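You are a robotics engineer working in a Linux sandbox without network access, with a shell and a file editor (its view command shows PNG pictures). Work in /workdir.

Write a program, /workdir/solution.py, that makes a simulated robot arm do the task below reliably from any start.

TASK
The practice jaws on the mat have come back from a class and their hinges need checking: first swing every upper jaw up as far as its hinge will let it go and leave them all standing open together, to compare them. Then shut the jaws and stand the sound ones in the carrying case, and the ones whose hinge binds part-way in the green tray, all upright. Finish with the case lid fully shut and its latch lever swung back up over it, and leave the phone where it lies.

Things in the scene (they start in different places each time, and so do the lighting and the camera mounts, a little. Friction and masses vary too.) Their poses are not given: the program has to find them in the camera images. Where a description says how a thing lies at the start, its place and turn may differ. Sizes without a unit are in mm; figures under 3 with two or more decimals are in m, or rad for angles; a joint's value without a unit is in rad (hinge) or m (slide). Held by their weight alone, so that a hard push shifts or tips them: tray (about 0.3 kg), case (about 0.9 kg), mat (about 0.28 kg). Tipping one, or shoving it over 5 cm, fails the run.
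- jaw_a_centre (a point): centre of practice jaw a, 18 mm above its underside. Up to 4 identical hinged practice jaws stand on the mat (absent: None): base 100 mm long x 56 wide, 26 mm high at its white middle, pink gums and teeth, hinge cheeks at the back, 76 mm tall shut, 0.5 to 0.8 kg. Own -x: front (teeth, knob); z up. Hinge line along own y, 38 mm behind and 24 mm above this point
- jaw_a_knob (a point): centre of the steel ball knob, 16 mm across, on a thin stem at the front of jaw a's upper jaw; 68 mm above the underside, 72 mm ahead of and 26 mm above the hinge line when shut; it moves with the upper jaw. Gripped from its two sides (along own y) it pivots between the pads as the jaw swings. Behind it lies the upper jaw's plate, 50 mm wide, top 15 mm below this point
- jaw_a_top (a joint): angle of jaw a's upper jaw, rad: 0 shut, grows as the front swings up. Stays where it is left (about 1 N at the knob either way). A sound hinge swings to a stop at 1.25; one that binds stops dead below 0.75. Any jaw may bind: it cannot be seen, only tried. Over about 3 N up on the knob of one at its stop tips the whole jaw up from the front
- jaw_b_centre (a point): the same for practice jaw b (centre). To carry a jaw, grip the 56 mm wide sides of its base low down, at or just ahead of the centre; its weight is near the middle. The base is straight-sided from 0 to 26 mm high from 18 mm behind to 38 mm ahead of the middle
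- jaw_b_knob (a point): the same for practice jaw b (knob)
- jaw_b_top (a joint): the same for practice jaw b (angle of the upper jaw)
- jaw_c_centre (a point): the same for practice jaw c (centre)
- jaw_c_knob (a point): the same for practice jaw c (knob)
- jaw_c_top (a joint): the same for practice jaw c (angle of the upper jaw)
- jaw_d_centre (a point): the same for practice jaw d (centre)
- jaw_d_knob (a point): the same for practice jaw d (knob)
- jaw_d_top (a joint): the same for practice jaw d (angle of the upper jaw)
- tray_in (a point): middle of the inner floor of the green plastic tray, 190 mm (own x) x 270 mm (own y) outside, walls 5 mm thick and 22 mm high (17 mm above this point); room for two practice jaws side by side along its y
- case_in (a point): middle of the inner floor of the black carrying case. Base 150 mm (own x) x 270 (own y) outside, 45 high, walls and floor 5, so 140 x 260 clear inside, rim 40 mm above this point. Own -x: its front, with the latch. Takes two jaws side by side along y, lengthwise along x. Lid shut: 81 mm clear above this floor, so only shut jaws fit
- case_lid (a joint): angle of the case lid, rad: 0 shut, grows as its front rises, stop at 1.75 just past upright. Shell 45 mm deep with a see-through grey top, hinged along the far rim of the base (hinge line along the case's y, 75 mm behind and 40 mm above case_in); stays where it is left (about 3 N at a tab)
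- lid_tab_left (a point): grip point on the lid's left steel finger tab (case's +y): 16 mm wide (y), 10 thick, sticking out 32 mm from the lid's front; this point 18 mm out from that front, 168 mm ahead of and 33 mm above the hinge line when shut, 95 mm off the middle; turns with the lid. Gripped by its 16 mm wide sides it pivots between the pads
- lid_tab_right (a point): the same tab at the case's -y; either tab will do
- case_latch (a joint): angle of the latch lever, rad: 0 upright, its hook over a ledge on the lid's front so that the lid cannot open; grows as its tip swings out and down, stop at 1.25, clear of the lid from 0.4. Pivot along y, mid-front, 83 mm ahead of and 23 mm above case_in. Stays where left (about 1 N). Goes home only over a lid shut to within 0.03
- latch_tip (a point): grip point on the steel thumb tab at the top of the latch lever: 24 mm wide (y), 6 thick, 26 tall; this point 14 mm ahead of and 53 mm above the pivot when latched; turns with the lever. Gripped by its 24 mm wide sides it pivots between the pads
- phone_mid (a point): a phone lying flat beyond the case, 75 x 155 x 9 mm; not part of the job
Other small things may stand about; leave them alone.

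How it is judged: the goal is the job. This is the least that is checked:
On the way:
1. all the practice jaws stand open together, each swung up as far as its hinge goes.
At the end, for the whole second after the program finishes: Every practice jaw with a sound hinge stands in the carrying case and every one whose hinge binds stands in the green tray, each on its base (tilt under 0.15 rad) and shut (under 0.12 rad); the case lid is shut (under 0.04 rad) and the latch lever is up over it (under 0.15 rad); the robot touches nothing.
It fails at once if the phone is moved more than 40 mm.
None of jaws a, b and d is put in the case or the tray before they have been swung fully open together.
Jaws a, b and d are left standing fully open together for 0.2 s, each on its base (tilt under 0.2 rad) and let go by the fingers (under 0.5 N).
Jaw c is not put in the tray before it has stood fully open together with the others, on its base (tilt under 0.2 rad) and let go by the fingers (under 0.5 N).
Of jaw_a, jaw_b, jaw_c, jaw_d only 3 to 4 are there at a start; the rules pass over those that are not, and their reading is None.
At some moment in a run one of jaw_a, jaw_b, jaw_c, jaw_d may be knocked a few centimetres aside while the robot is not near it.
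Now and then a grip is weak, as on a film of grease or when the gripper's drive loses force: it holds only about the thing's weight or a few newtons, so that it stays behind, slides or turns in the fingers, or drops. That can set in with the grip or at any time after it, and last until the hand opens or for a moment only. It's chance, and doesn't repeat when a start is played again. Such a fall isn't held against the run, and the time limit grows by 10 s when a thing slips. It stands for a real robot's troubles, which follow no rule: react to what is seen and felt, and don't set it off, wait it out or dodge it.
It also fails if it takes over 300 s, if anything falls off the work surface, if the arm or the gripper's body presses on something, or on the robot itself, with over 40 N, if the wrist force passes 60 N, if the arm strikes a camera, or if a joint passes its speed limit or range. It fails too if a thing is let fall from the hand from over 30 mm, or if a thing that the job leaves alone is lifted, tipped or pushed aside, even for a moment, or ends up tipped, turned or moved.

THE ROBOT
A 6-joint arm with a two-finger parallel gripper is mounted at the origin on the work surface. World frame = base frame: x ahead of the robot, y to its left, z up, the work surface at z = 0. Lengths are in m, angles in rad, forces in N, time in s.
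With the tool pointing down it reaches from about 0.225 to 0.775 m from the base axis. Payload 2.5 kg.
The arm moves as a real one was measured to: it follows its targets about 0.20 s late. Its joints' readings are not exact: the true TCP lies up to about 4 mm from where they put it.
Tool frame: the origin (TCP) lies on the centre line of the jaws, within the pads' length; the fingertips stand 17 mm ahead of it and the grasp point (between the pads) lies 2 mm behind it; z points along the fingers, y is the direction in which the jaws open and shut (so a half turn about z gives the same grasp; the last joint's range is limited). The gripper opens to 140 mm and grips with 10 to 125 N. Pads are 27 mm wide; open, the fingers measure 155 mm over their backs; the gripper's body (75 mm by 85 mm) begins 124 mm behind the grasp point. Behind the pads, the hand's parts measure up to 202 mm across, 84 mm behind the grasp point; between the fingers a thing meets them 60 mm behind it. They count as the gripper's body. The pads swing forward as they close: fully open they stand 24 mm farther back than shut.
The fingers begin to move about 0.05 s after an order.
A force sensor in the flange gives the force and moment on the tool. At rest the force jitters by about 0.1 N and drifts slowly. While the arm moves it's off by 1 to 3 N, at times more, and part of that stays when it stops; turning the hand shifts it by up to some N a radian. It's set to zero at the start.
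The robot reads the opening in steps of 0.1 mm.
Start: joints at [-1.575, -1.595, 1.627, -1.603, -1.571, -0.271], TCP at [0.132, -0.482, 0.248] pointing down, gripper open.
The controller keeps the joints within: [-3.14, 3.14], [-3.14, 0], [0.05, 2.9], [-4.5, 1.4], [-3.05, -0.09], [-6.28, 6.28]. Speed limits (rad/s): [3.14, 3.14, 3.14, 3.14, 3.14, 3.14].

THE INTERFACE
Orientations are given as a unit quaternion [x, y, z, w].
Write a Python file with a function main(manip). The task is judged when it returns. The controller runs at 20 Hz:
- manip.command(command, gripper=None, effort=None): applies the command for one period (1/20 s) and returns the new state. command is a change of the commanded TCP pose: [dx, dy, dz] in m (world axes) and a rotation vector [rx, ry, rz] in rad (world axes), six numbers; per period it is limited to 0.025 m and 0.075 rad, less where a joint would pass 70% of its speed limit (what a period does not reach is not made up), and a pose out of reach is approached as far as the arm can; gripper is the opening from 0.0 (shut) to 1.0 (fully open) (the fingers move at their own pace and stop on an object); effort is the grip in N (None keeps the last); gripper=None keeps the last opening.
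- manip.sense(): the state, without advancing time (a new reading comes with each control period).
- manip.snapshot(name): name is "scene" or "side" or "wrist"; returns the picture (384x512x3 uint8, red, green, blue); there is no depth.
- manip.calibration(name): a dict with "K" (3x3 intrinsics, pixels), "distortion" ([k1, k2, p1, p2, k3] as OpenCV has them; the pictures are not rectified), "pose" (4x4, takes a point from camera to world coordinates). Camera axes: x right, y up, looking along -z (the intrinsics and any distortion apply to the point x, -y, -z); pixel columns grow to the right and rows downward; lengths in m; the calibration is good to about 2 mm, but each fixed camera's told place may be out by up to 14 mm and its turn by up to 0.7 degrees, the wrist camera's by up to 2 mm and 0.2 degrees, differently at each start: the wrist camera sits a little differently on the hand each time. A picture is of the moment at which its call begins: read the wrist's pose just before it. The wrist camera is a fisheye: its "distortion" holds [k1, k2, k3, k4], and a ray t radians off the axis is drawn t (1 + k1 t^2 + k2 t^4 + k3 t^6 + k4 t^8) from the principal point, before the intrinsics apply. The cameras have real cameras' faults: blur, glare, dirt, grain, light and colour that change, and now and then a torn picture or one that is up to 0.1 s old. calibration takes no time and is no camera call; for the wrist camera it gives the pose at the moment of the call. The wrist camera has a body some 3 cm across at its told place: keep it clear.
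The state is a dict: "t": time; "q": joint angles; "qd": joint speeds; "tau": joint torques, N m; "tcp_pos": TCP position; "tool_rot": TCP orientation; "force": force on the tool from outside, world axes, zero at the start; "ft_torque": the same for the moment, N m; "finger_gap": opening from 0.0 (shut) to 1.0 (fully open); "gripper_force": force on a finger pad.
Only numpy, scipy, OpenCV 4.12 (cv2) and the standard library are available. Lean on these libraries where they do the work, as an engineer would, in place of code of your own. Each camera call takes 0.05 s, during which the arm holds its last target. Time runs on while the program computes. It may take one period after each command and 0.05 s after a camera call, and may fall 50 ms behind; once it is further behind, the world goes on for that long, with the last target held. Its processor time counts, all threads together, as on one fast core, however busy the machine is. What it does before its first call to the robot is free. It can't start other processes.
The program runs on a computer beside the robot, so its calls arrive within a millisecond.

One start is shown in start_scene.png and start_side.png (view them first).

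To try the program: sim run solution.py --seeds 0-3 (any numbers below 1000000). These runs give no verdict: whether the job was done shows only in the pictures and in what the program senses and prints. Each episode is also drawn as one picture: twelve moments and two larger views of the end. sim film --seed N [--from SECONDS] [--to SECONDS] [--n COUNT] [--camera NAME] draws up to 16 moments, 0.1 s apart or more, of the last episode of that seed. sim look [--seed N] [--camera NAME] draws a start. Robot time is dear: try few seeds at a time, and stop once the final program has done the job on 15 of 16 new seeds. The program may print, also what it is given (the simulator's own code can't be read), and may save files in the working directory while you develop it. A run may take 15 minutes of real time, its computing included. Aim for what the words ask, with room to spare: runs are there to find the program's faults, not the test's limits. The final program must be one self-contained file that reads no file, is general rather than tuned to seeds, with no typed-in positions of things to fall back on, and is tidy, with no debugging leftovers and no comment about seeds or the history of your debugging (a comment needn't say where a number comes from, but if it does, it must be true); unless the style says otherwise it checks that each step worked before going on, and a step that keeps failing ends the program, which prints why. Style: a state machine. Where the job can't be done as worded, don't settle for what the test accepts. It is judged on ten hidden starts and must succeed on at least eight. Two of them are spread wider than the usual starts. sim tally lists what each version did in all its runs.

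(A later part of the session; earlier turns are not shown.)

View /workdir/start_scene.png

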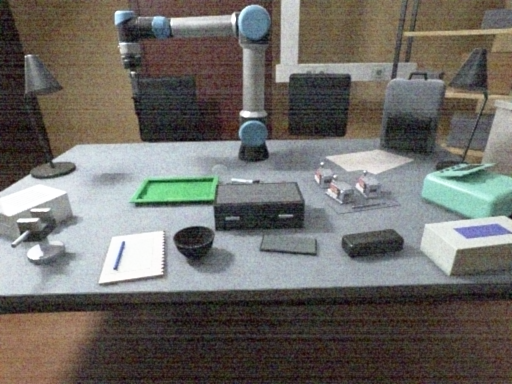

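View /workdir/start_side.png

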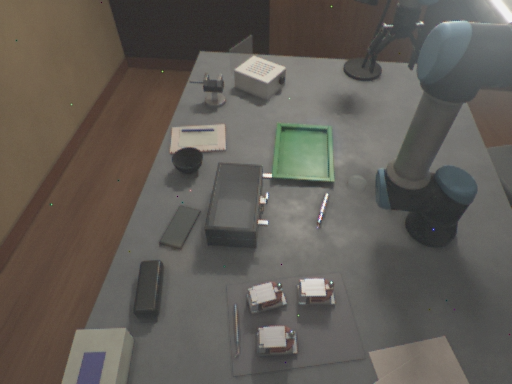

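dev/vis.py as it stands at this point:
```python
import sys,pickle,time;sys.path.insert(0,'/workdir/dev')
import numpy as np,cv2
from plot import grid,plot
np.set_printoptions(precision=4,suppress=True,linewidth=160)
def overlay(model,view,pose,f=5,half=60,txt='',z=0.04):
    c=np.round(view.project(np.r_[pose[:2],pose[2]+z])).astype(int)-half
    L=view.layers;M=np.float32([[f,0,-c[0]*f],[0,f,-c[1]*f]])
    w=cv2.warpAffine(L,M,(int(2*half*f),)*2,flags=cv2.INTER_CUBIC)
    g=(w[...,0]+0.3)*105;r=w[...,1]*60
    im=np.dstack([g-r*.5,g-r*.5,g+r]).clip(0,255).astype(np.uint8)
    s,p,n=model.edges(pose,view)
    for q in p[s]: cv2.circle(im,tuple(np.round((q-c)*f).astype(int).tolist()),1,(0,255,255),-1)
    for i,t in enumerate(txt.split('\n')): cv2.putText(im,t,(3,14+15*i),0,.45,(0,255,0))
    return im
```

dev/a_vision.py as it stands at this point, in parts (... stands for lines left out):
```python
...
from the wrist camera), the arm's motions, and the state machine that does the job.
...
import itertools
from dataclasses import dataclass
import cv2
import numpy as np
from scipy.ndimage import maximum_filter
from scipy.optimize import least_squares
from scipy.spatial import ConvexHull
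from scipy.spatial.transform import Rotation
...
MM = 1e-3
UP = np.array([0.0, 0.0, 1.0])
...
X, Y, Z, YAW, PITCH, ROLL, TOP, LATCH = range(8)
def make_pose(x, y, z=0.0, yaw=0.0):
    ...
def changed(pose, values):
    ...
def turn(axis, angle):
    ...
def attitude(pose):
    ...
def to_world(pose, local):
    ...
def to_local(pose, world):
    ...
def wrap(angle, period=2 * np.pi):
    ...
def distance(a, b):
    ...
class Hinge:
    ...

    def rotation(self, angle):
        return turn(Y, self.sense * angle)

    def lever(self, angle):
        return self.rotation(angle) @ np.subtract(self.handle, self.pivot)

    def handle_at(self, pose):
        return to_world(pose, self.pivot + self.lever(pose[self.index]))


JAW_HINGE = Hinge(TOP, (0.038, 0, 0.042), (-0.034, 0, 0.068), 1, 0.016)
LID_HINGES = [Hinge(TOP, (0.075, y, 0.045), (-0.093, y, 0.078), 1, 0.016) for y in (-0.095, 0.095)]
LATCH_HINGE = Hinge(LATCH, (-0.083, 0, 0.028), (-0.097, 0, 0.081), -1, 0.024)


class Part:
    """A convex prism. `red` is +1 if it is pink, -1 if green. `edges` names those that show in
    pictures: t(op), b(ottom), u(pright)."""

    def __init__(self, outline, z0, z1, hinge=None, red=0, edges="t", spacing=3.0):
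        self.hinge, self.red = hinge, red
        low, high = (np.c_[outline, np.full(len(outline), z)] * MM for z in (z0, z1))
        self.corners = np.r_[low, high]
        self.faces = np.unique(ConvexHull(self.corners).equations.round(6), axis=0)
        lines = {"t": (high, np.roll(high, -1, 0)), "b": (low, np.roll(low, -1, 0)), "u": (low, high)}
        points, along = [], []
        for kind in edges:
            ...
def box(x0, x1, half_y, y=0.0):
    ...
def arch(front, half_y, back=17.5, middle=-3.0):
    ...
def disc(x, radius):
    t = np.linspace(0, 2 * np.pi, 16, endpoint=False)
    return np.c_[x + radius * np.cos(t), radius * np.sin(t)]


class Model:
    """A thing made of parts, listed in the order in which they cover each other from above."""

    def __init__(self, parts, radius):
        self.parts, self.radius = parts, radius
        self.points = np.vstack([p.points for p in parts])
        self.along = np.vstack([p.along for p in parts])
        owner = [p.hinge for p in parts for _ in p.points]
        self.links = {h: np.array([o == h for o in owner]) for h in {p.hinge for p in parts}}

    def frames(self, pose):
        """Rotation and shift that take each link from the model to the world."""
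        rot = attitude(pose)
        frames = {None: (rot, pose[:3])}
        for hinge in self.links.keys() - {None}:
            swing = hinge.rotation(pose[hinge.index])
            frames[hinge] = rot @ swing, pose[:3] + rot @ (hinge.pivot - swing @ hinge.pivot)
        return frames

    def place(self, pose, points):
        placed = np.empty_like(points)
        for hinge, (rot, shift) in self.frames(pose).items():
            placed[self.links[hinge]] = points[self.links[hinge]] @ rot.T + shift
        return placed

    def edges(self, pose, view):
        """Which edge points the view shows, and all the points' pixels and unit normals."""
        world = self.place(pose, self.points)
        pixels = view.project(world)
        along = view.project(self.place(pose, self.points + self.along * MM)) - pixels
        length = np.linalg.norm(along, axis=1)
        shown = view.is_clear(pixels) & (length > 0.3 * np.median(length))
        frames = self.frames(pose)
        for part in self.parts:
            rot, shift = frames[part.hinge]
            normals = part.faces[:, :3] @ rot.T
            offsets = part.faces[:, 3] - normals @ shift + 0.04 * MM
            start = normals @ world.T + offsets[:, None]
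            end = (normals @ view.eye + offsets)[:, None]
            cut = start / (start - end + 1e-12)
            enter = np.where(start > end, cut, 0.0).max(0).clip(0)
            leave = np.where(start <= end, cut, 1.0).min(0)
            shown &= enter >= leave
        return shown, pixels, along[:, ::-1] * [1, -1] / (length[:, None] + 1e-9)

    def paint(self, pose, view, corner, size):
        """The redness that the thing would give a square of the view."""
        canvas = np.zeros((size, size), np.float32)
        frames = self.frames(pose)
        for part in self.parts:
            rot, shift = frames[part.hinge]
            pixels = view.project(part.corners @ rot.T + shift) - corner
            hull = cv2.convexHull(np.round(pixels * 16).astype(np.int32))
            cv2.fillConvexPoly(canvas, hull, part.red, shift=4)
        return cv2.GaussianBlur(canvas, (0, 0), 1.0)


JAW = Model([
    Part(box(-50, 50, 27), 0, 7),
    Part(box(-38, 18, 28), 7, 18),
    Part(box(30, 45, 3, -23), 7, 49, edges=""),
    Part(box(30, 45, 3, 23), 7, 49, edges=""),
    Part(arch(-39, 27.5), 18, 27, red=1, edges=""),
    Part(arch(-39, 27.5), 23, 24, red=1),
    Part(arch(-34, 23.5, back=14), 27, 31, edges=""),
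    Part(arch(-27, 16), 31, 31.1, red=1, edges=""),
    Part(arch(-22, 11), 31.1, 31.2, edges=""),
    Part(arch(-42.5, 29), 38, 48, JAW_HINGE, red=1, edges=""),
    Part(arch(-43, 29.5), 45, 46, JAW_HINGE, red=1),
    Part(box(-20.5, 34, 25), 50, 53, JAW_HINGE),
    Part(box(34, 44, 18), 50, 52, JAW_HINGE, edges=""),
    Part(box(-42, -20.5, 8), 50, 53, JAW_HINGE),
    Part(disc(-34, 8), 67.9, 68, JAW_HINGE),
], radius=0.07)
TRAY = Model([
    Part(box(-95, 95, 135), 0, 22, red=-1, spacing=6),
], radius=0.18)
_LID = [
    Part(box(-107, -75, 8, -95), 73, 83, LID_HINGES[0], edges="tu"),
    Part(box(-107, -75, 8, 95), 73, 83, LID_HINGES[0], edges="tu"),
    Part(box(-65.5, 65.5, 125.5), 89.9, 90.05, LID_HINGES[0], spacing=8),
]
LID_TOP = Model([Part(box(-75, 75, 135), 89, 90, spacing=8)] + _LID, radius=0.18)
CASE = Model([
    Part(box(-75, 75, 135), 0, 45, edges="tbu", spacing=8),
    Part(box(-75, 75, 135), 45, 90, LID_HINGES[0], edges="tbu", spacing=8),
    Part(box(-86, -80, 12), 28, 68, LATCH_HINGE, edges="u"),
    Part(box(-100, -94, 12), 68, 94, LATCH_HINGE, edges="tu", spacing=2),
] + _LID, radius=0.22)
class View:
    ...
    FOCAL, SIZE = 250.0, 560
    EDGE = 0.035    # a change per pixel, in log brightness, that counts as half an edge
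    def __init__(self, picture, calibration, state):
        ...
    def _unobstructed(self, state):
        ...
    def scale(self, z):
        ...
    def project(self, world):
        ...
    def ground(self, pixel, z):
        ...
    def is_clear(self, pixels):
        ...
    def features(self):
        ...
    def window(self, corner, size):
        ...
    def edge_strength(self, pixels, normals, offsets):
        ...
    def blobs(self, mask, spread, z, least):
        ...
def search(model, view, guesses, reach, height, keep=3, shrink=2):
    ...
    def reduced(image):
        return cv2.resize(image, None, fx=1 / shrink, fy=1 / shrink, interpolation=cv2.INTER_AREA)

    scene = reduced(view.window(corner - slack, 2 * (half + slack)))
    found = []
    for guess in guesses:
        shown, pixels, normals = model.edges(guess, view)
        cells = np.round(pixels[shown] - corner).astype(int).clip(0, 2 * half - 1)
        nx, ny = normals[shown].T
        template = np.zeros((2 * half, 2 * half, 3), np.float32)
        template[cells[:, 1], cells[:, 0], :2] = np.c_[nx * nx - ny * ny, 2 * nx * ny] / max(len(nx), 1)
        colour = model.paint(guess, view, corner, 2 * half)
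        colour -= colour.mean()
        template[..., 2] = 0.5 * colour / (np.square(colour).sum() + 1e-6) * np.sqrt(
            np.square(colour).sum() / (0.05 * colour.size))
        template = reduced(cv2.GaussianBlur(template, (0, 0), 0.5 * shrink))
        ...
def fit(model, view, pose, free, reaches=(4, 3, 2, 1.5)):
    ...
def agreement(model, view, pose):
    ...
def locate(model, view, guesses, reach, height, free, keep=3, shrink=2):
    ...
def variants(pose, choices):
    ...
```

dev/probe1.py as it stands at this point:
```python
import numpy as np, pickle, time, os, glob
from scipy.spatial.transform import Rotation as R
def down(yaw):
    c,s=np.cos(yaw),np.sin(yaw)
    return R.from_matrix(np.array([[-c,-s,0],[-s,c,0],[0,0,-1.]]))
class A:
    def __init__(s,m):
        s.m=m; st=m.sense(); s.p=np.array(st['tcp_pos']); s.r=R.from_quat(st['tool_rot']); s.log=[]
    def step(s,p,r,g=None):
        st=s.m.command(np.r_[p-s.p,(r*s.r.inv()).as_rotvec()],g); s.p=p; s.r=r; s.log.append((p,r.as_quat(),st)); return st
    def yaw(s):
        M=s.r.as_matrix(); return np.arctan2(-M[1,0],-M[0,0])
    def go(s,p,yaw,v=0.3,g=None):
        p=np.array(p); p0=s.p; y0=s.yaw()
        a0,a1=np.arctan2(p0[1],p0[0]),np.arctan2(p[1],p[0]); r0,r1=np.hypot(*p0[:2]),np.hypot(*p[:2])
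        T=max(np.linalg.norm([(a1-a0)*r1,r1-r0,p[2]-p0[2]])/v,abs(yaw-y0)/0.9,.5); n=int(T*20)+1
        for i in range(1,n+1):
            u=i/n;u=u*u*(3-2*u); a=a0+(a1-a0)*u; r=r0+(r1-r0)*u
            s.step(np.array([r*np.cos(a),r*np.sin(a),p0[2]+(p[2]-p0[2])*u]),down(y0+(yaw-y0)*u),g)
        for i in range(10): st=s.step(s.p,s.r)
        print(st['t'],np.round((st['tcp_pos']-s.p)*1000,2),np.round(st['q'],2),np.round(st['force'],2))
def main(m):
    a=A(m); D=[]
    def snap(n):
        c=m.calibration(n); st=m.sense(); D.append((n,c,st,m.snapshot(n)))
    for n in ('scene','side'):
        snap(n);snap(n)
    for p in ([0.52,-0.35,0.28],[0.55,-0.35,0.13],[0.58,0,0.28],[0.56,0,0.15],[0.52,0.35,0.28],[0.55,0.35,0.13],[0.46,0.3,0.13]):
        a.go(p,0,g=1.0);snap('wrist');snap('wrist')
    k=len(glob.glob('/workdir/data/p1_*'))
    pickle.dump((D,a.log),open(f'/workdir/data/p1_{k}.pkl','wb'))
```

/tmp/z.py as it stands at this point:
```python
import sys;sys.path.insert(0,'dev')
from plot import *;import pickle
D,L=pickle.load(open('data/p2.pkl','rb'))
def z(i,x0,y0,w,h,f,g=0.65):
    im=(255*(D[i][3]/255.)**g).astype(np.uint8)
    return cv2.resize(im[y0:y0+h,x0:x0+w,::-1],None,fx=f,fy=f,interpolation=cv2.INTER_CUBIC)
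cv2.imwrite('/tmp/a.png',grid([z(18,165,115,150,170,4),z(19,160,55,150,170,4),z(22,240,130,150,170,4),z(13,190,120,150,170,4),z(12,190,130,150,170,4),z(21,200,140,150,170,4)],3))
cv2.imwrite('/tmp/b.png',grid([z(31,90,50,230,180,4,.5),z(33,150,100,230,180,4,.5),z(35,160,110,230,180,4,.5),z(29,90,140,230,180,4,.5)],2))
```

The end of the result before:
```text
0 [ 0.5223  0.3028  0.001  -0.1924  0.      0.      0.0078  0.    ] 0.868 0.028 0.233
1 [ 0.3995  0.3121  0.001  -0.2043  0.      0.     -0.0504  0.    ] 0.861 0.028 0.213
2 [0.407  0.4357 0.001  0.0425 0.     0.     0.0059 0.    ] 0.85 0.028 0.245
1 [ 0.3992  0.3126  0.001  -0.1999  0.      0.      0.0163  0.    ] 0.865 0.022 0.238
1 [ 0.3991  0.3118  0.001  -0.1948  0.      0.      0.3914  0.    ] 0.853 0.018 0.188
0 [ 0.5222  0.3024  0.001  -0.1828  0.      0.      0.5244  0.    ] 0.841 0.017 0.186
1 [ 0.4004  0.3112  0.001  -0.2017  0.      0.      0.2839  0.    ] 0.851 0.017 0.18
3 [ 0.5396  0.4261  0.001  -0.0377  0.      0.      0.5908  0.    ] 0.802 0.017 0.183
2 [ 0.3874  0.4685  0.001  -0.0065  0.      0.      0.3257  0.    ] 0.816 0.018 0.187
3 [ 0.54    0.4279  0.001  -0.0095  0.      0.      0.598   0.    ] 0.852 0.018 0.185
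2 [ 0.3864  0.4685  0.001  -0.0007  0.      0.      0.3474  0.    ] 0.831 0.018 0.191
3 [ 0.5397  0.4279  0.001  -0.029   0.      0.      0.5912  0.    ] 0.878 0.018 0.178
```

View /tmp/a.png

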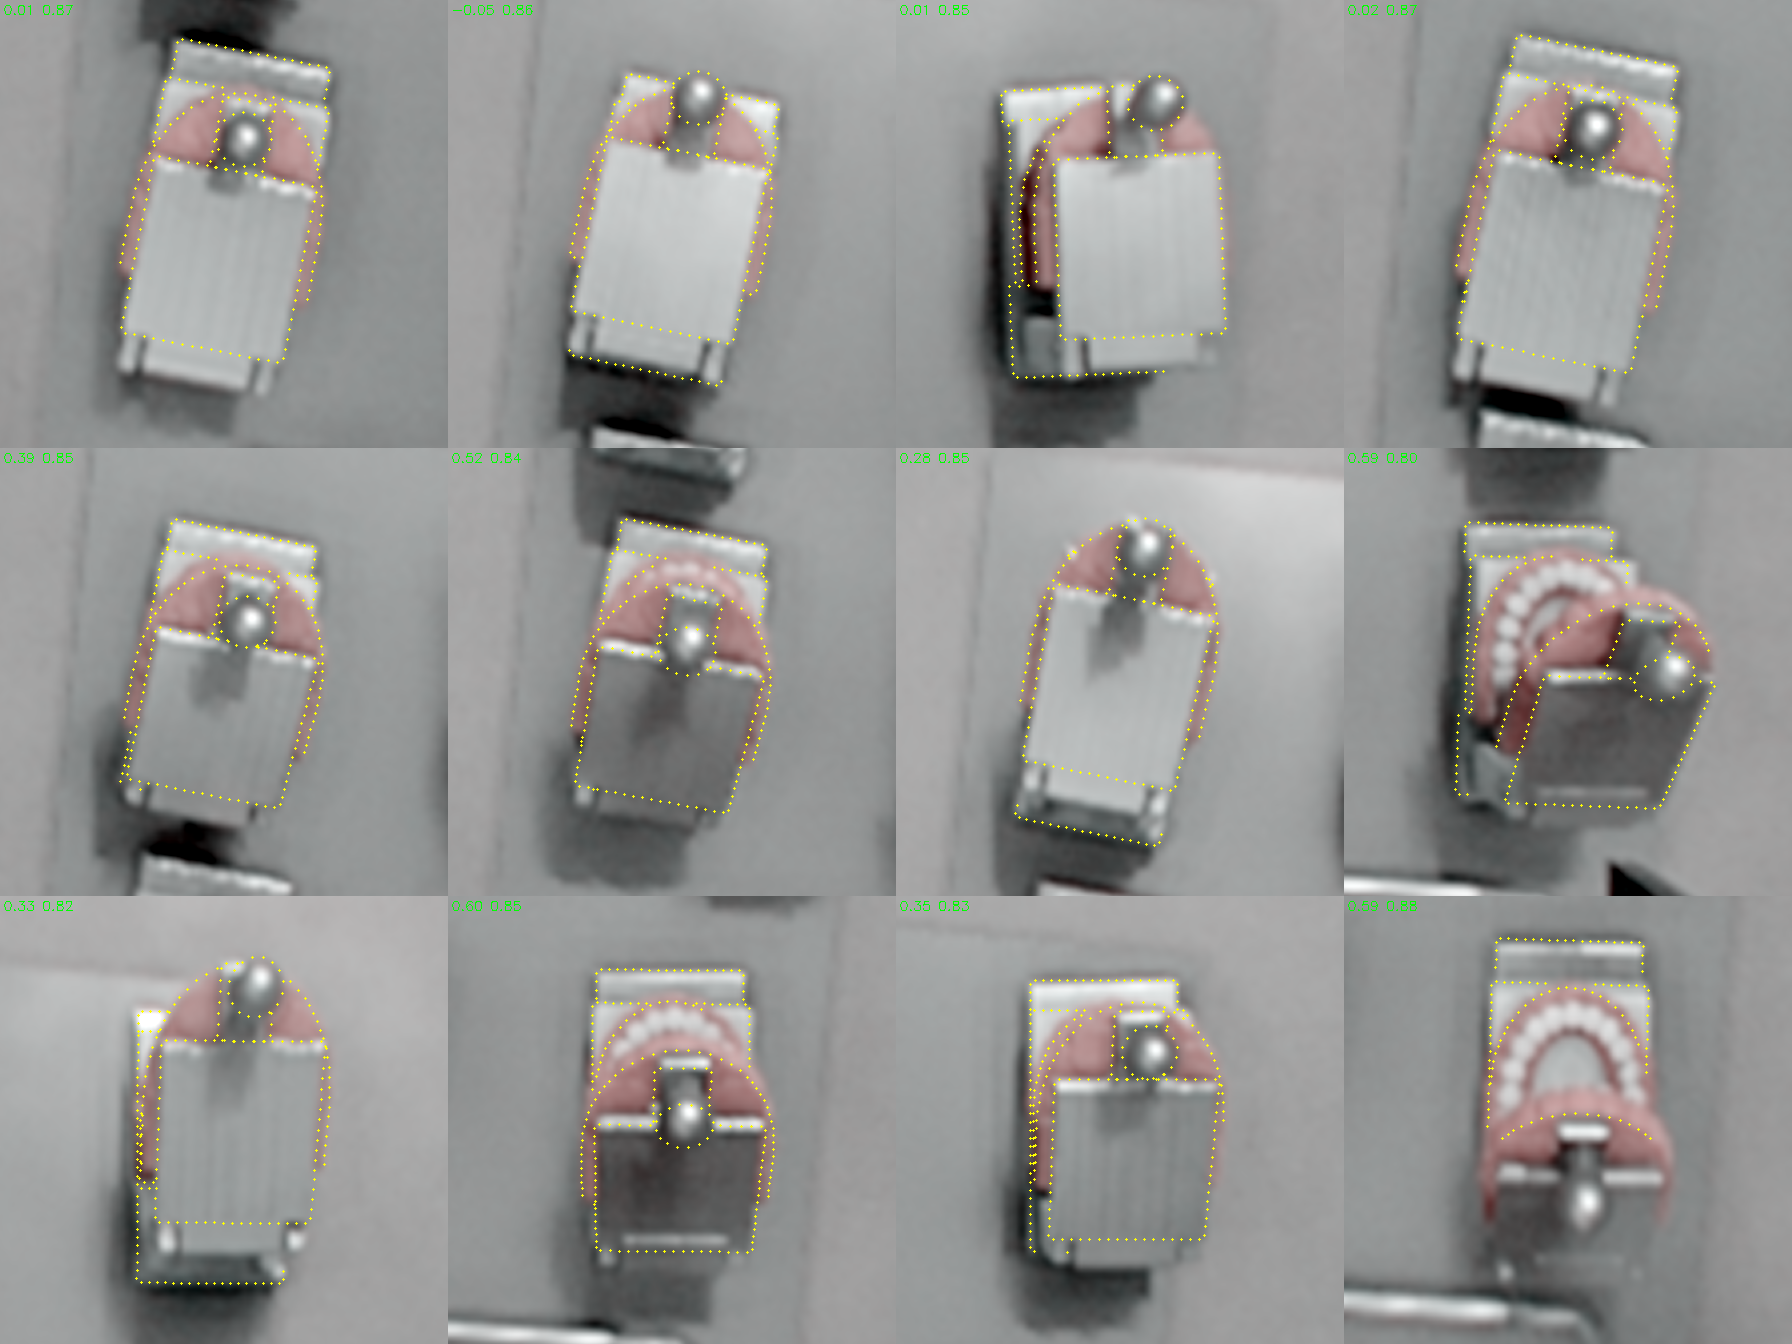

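```bash
cd /workdir; python3 - <<'E'
s=open('dev/a_vision.py').read()
s=s.replace('''    def handle_at(self, pose):
        return to_world(pose, self.pivot + self.lever(pose[self.index]))

''','''    def handle_at(self, pose):
        return to_world(pose, self.pivot + self.lever(pose[self.index]))

    def motion(self, angle):
        """Rotation and shift of the parts that it carries."""
        swing = self.rotation(angle)
        return swing, self.pivot - swing @ self.pivot


class Ball(Hinge):
    """Carries a disc along with the handle but keeps it level, as the outline of a ball stays."""

    def motion(self, angle):
        return np.eye(3), self.lever(angle) - self.lever(0.0)

''')
s=s.replace('''            swing = hinge.rotation(pose[hinge.index])
            frames[hinge] = rot @ swing, pose[:3] + rot @ (hinge.pivot - swing @ hinge.pivot)
''','''            swing, shift = hinge.motion(pose[hinge.index])
            frames[hinge] = rot @ swing, pose[:3] + rot @ shift
''')
s=s.replace("Part(disc(-34, 8), 67.9, 68, JAW_HINGE)","Part(disc(-34, 8), 67.9, 68, Ball(**vars(JAW_HINGE)))")
s=s.replace('''    Part(arch(-42.5, 29), 38, 48, JAW_HINGE, red=1, edges=""),
    Part(arch(-43, 29.5), 45, 46, JAW_HINGE, red=1),
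''','''    Part(arch(-43, 29.5), 39, 47, JAW_HINGE, red=1, edges="tb"),
''')
s=s.replace('''    Part(arch(-39, 27.5), 18, 27, red=1, edges=""),
    Part(arch(-39, 27.5), 23, 24, red=1),
''','''    Part(arch(-39, 27.5), 19, 25, red=1),
''')
s=s.replace('''        template[..., 2] = 0.5 * colour / (np.square(colour).sum() + 1e-6) * np.sqrt(
            np.square(colour).sum() / (0.05 * colour.size))
''','''        template[..., 2] = 2 * colour / (np.linalg.norm(colour) * 2 * half + 1e-6)
''')
open('dev/a_vision.py','w').write(s)
E
cat > /tmp/t2.py <<'E'
import sys;sys.path.insert(0,'dev')
from vis import *;from a_vision import *
ims=[];im2=[];im3=[]
for k in range(6):
  E,_=pickle.load(open(f'data/p1_{k}.pkl','rb'))
  for i in (4,8,12):
    d=E[i];v=View((d[3]*.5+E[i+1][3]*.5),d[1],d[2]);t=time.process_time()
    g=[b for b in v.blobs(v.green>0.15,0.05,0.01,0.5)]; r=v.blobs(v.red>0.07,0.022,0.045,0.08)
    print(k,i,'green',np.round(g,2).tolist(),'red',np.round(r,2).tolist())
    if i==8:
        t=time.process_time()
        p,s=locate(LID_TOP,v,variants(make_pose(*v.eye[:2]),{YAW:np.arange(-np.pi,np.pi,0.07)}),0.2,0.09,{X:.01,Y:.01,YAW:.2},shrink=3)
        p=fit(CASE,v,p,{X:.01,Y:.01,Z:.004,YAW:.2,TOP:.05,LATCH:.2});print('  case',p,round(s,2),round(agreement(CASE,v,p),2),time.process_time()-t);ims.append(overlay(CASE,v,p,2.5,120))
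        d=E[10];v2=View((d[3]*.5+E[11][3]*.5),d[1],d[2]);p=fit(CASE,v2,p,{X:.01,Y:.01,Z:.004,YAW:.2,TOP:.05,LATCH:.2});print('  case',p)
        continue
    if g and distance(g[0],v.eye)<.25:
        t=time.process_time()
        p,s=locate(TRAY,v,variants(make_pose(*g[0]),{YAW:np.arange(-np.pi/2,np.pi/2,0.07)}),0.06,0.022,{X:.01,Y:.01,YAW:.2},shrink=3)
        print('  tray',p,round(s,2),time.process_time()-t);im2.append(overlay(TRAY,v,p,2.5,120))
    for b in r:
      if distance(b,v.eye)<.3:
        t=time.process_time()
        p,s=locate(JAW,v,variants(make_pose(*b,0.002),{YAW:np.arange(-np.pi,np.pi,0.2)}),0.035,0.045,{X:.01,Y:.01,YAW:.2,TOP:.1},shrink=1)
        print('  jaw',p,round(s,2),time.process_time()-t);im3.append(overlay(JAW,v,p,4,40,f'{s:.2f}'))
cv2.imwrite('/tmp/a.png',grid(ims+im2[:3],3));cv2.imwrite('/tmp/b.png',grid(im3,6))
E
OMP_NUM_THREADS=1 python3 /tmp/t2.py
```

View /tmp/a.png

View /tmp/b.png

```text
0 4 green [[0.44, -0.34]] red [[0.08, 0.14], [0.21, -0.79]]
  tray [ 0.4287 -0.3441  0.     -0.0295  0.      0.      0.      0.    ] 0.81 0.16076702200000004
0 8 green [[0.44, -0.36]] red [[0.52, 0.4], [0.39, 0.41], [0.5, 0.28], [0.38, 0.29], [-0.0, 0.13]]
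  case [ 0.4336 -0.0439  0.0018  3.1069  0.      0.      0.0002 -0.0166] 0.48 0.44 0.4634606520000001
  case [ 0.433  -0.0433  0.0018  3.1058  0.      0.     -0.0233  0.0549]
0 12 green [] red [[0.02, 0.67], [0.52, 0.41], [0.5, 0.3], [-0.09, 0.09], [0.39, 0.42], [0.38, 0.32], [0.28, 0.75]]
  jaw [0.5396 0.4285 0.002  0.016  0.     0.     0.0186 0.    ] 0.85 0.17351643099999992
  jaw [ 0.5224  0.3026  0.002  -0.1969  0.      0.      0.0028  0.    ] 0.87 0.16700341400000007
  jaw [ 0.4075  0.4377  0.002   0.0872  0.      0.     -0.0939  0.    ] 0.84 0.16356943899999998
  jaw [ 0.4     0.3116  0.002  -0.2017  0.      0.      0.0171  0.    ] 0.85 0.16539321399999984
1 4 green [] red [[0.01, 0.12], [0.55, -0.25], [0.42, -0.24], [0.54, -0.35]]
  jaw [ 0.5758 -0.2369  0.002   0.0469  0.      0.      0.0815  0.    ] 0.83 0.18991994499999998
  jaw [ 0.4443 -0.2273  0.002  -0.1377  0.      0.      0.0754  0.    ] 0.83 0.16624858300000023
  jaw [ 0.5628 -0.3558  0.002  -0.2015  0.      0.      0.0335  0.    ] 0.83 0.17335062700000003
1 8 green [] red [[0.55, -0.33], [0.56, -0.22], [0.43, -0.2]]
  case [ 0.61    0.0022 -0.0049 -0.0179  0.      0.     -0.0007  0.0051] 0.78 0.75 0.4467251110000001
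  case [ 0.6107  0.003  -0.0025 -0.0132  0.      0.     -0.012   0.0136]
1 12 green [] red []
2 4 green [[0.42, -0.22]] red [[0.01, 0.12], [0.08, -0.08], [0.22, -0.79]]
  tray [ 0.4211 -0.2785  0.      0.1328  0.      0.      0.      0.    ] 0.79 0.141436326
2 8 green [] red [[0.46, 0.47], [0.47, 0.33], [0.34, 0.32], [0.1, -0.04]]
  case [ 0.5943  0.0158 -0.0031  0.0128  0.      0.     -0.0513  0.0454] 0.81 0.81 0.47050785799999995
  case [ 0.5958  0.0158  0.0062  0.0089  0.      0.     -0.094   0.0743]
2 12 green [] red [[0.46, 0.47], [0.0, 0.66], [0.46, 0.36], [0.33, 0.35], [0.31, 0.76], [0.1, 0.05], [-0.05, -0.11], [0.38, -0.11]]
  jaw [0.4758 0.4872 0.002  0.1845 0.     0.     0.0223 0.    ] 0.8 0.16906547700000019
  jaw [0.4846 0.3598 0.002  0.1176 0.     0.     0.0011 0.    ] 0.84 0.16321923900000002
  jaw [ 0.3566  0.3562  0.002   0.2093  0.      0.     -0.0102  0.    ] 0.84 0.15980631499999953
3 4 green [] red [[0.01, 0.12], [0.09, -0.07], [0.48, -0.36], [0.33, -0.29], [0.36, -0.4], [0.2, -0.78]]
  jaw [ 0.507  -0.3498  0.002   0.4976  0.      0.      0.0555  0.    ] 0.86 0.17095785599999935
  jaw [ 0.3448 -0.2766  0.002   0.2293  0.      0.      0.0317  0.    ] 0.84 0.16390860100000015
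  jaw [ 0.3855 -0.3923  0.002   0.3063  0.      0.     -0.0605  0.    ] 0.86 0.16068131200000035
3 8 green [[0.53, 0.51]] red [[0.49, -0.34], [0.37, -0.37], [0.1, -0.02], [0.32, -0.26]]
  case [ 0.5607  0.0809 -0.0024 -0.0642  0.      0.     -0.0178 -0.0037] 0.79 0.79 0.4521084290000008
  case [ 0.5607  0.0811 -0.0023 -0.0652  0.      0.     -0.0165  0.0124]
3 12 green [] red [[0.04, 0.72], [-0.05, 0.67], [0.3, 0.75], [0.11, 0.03]]
4 4 green [] red [[0.0, 0.12], [0.09, -0.07], [0.45, -0.42], [0.5, -0.34], [0.21, -0.79], [0.38, -0.26], [0.32, -0.37]]
  jaw [ 0.4619 -0.4365  0.002  -0.3975  0.      0.      0.0383  0.    ] 0.85 0.1657708539999998
  jaw [ 0.5207 -0.331   0.002  -0.3141  0.      0.      0.0334  0.    ] 0.84 0.16619737999999984
  jaw [ 0.407  -0.2666  0.002  -0.5147  0.      0.      0.0729  0.    ] 0.83 0.16480419200000007
  jaw [ 0.3447 -0.3843  0.002  -0.3469  0.      0.     -0.1024  0.    ] 0.85 0.16988760400000036
4 8 green [] red [[0.46, -0.41], [0.34, -0.35], [0.51, -0.3], [0.41, -0.24], [0.1, -0.03]]
  case [ 0.566  -0.051  -0.0038  0.0357  0.      0.      0.0005  0.0058] 0.77 0.8 0.4551816619999993
  case [ 0.5671 -0.0512 -0.0004  0.035   0.      0.     -0.0326  0.0254]
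4 12 green [] red [[0.1, 0.05], [0.31, 0.76], [-0.05, -0.11], [-0.05, 0.68]]
5 4 green [[0.45, -0.36]] red [[0.52, 0.12], [0.01, 0.12], [0.08, -0.07], [0.24, -0.82]]
  tray [ 0.4415 -0.4094  0.     -0.1025  0.      0.      0.      0.    ] 0.78 0.13817295199999968
5 8 green [[0.38, -0.55]] red [[0.58, 0.23], [0.46, 0.29], [0.39, 0.2], [0.51, 0.13], [0.1, -0.01]]
  case [ 0.5109 -0.1411  0.0005 -0.0768  0.      0.     -0.0009 -0.0162] 0.84 0.83 0.4504632810000002
  case [ 0.511  -0.1403 -0.0002 -0.0782  0.      0.      0.0041 -0.0111]
5 12 green [] red [[0.52, 0.16], [0.4, 0.22], [-0.05, 0.68], [0.47, 0.31], [0.03, 0.79], [0.59, 0.26], [0.1, 0.05], [0.3, 0.76], [0.43, -0.09]]
  jaw [ 0.5395  0.1294  0.002  -0.7536  0.      0.     -0.0375  0.    ] 0.84 0.16892868299999986
  jaw [ 0.4199  0.2014  0.002  -0.4919  0.      0.      0.0734  0.    ] 0.85 0.16247523699999977
  jaw [ 0.4916  0.3016  0.002  -0.5602  0.      0.      0.0122  0.    ] 0.88 0.16018958400000027
  jaw [ 0.6053  0.2377  0.002  -0.5594  0.      0.      0.0237  0.    ] 0.91 0.15973091700000008
```

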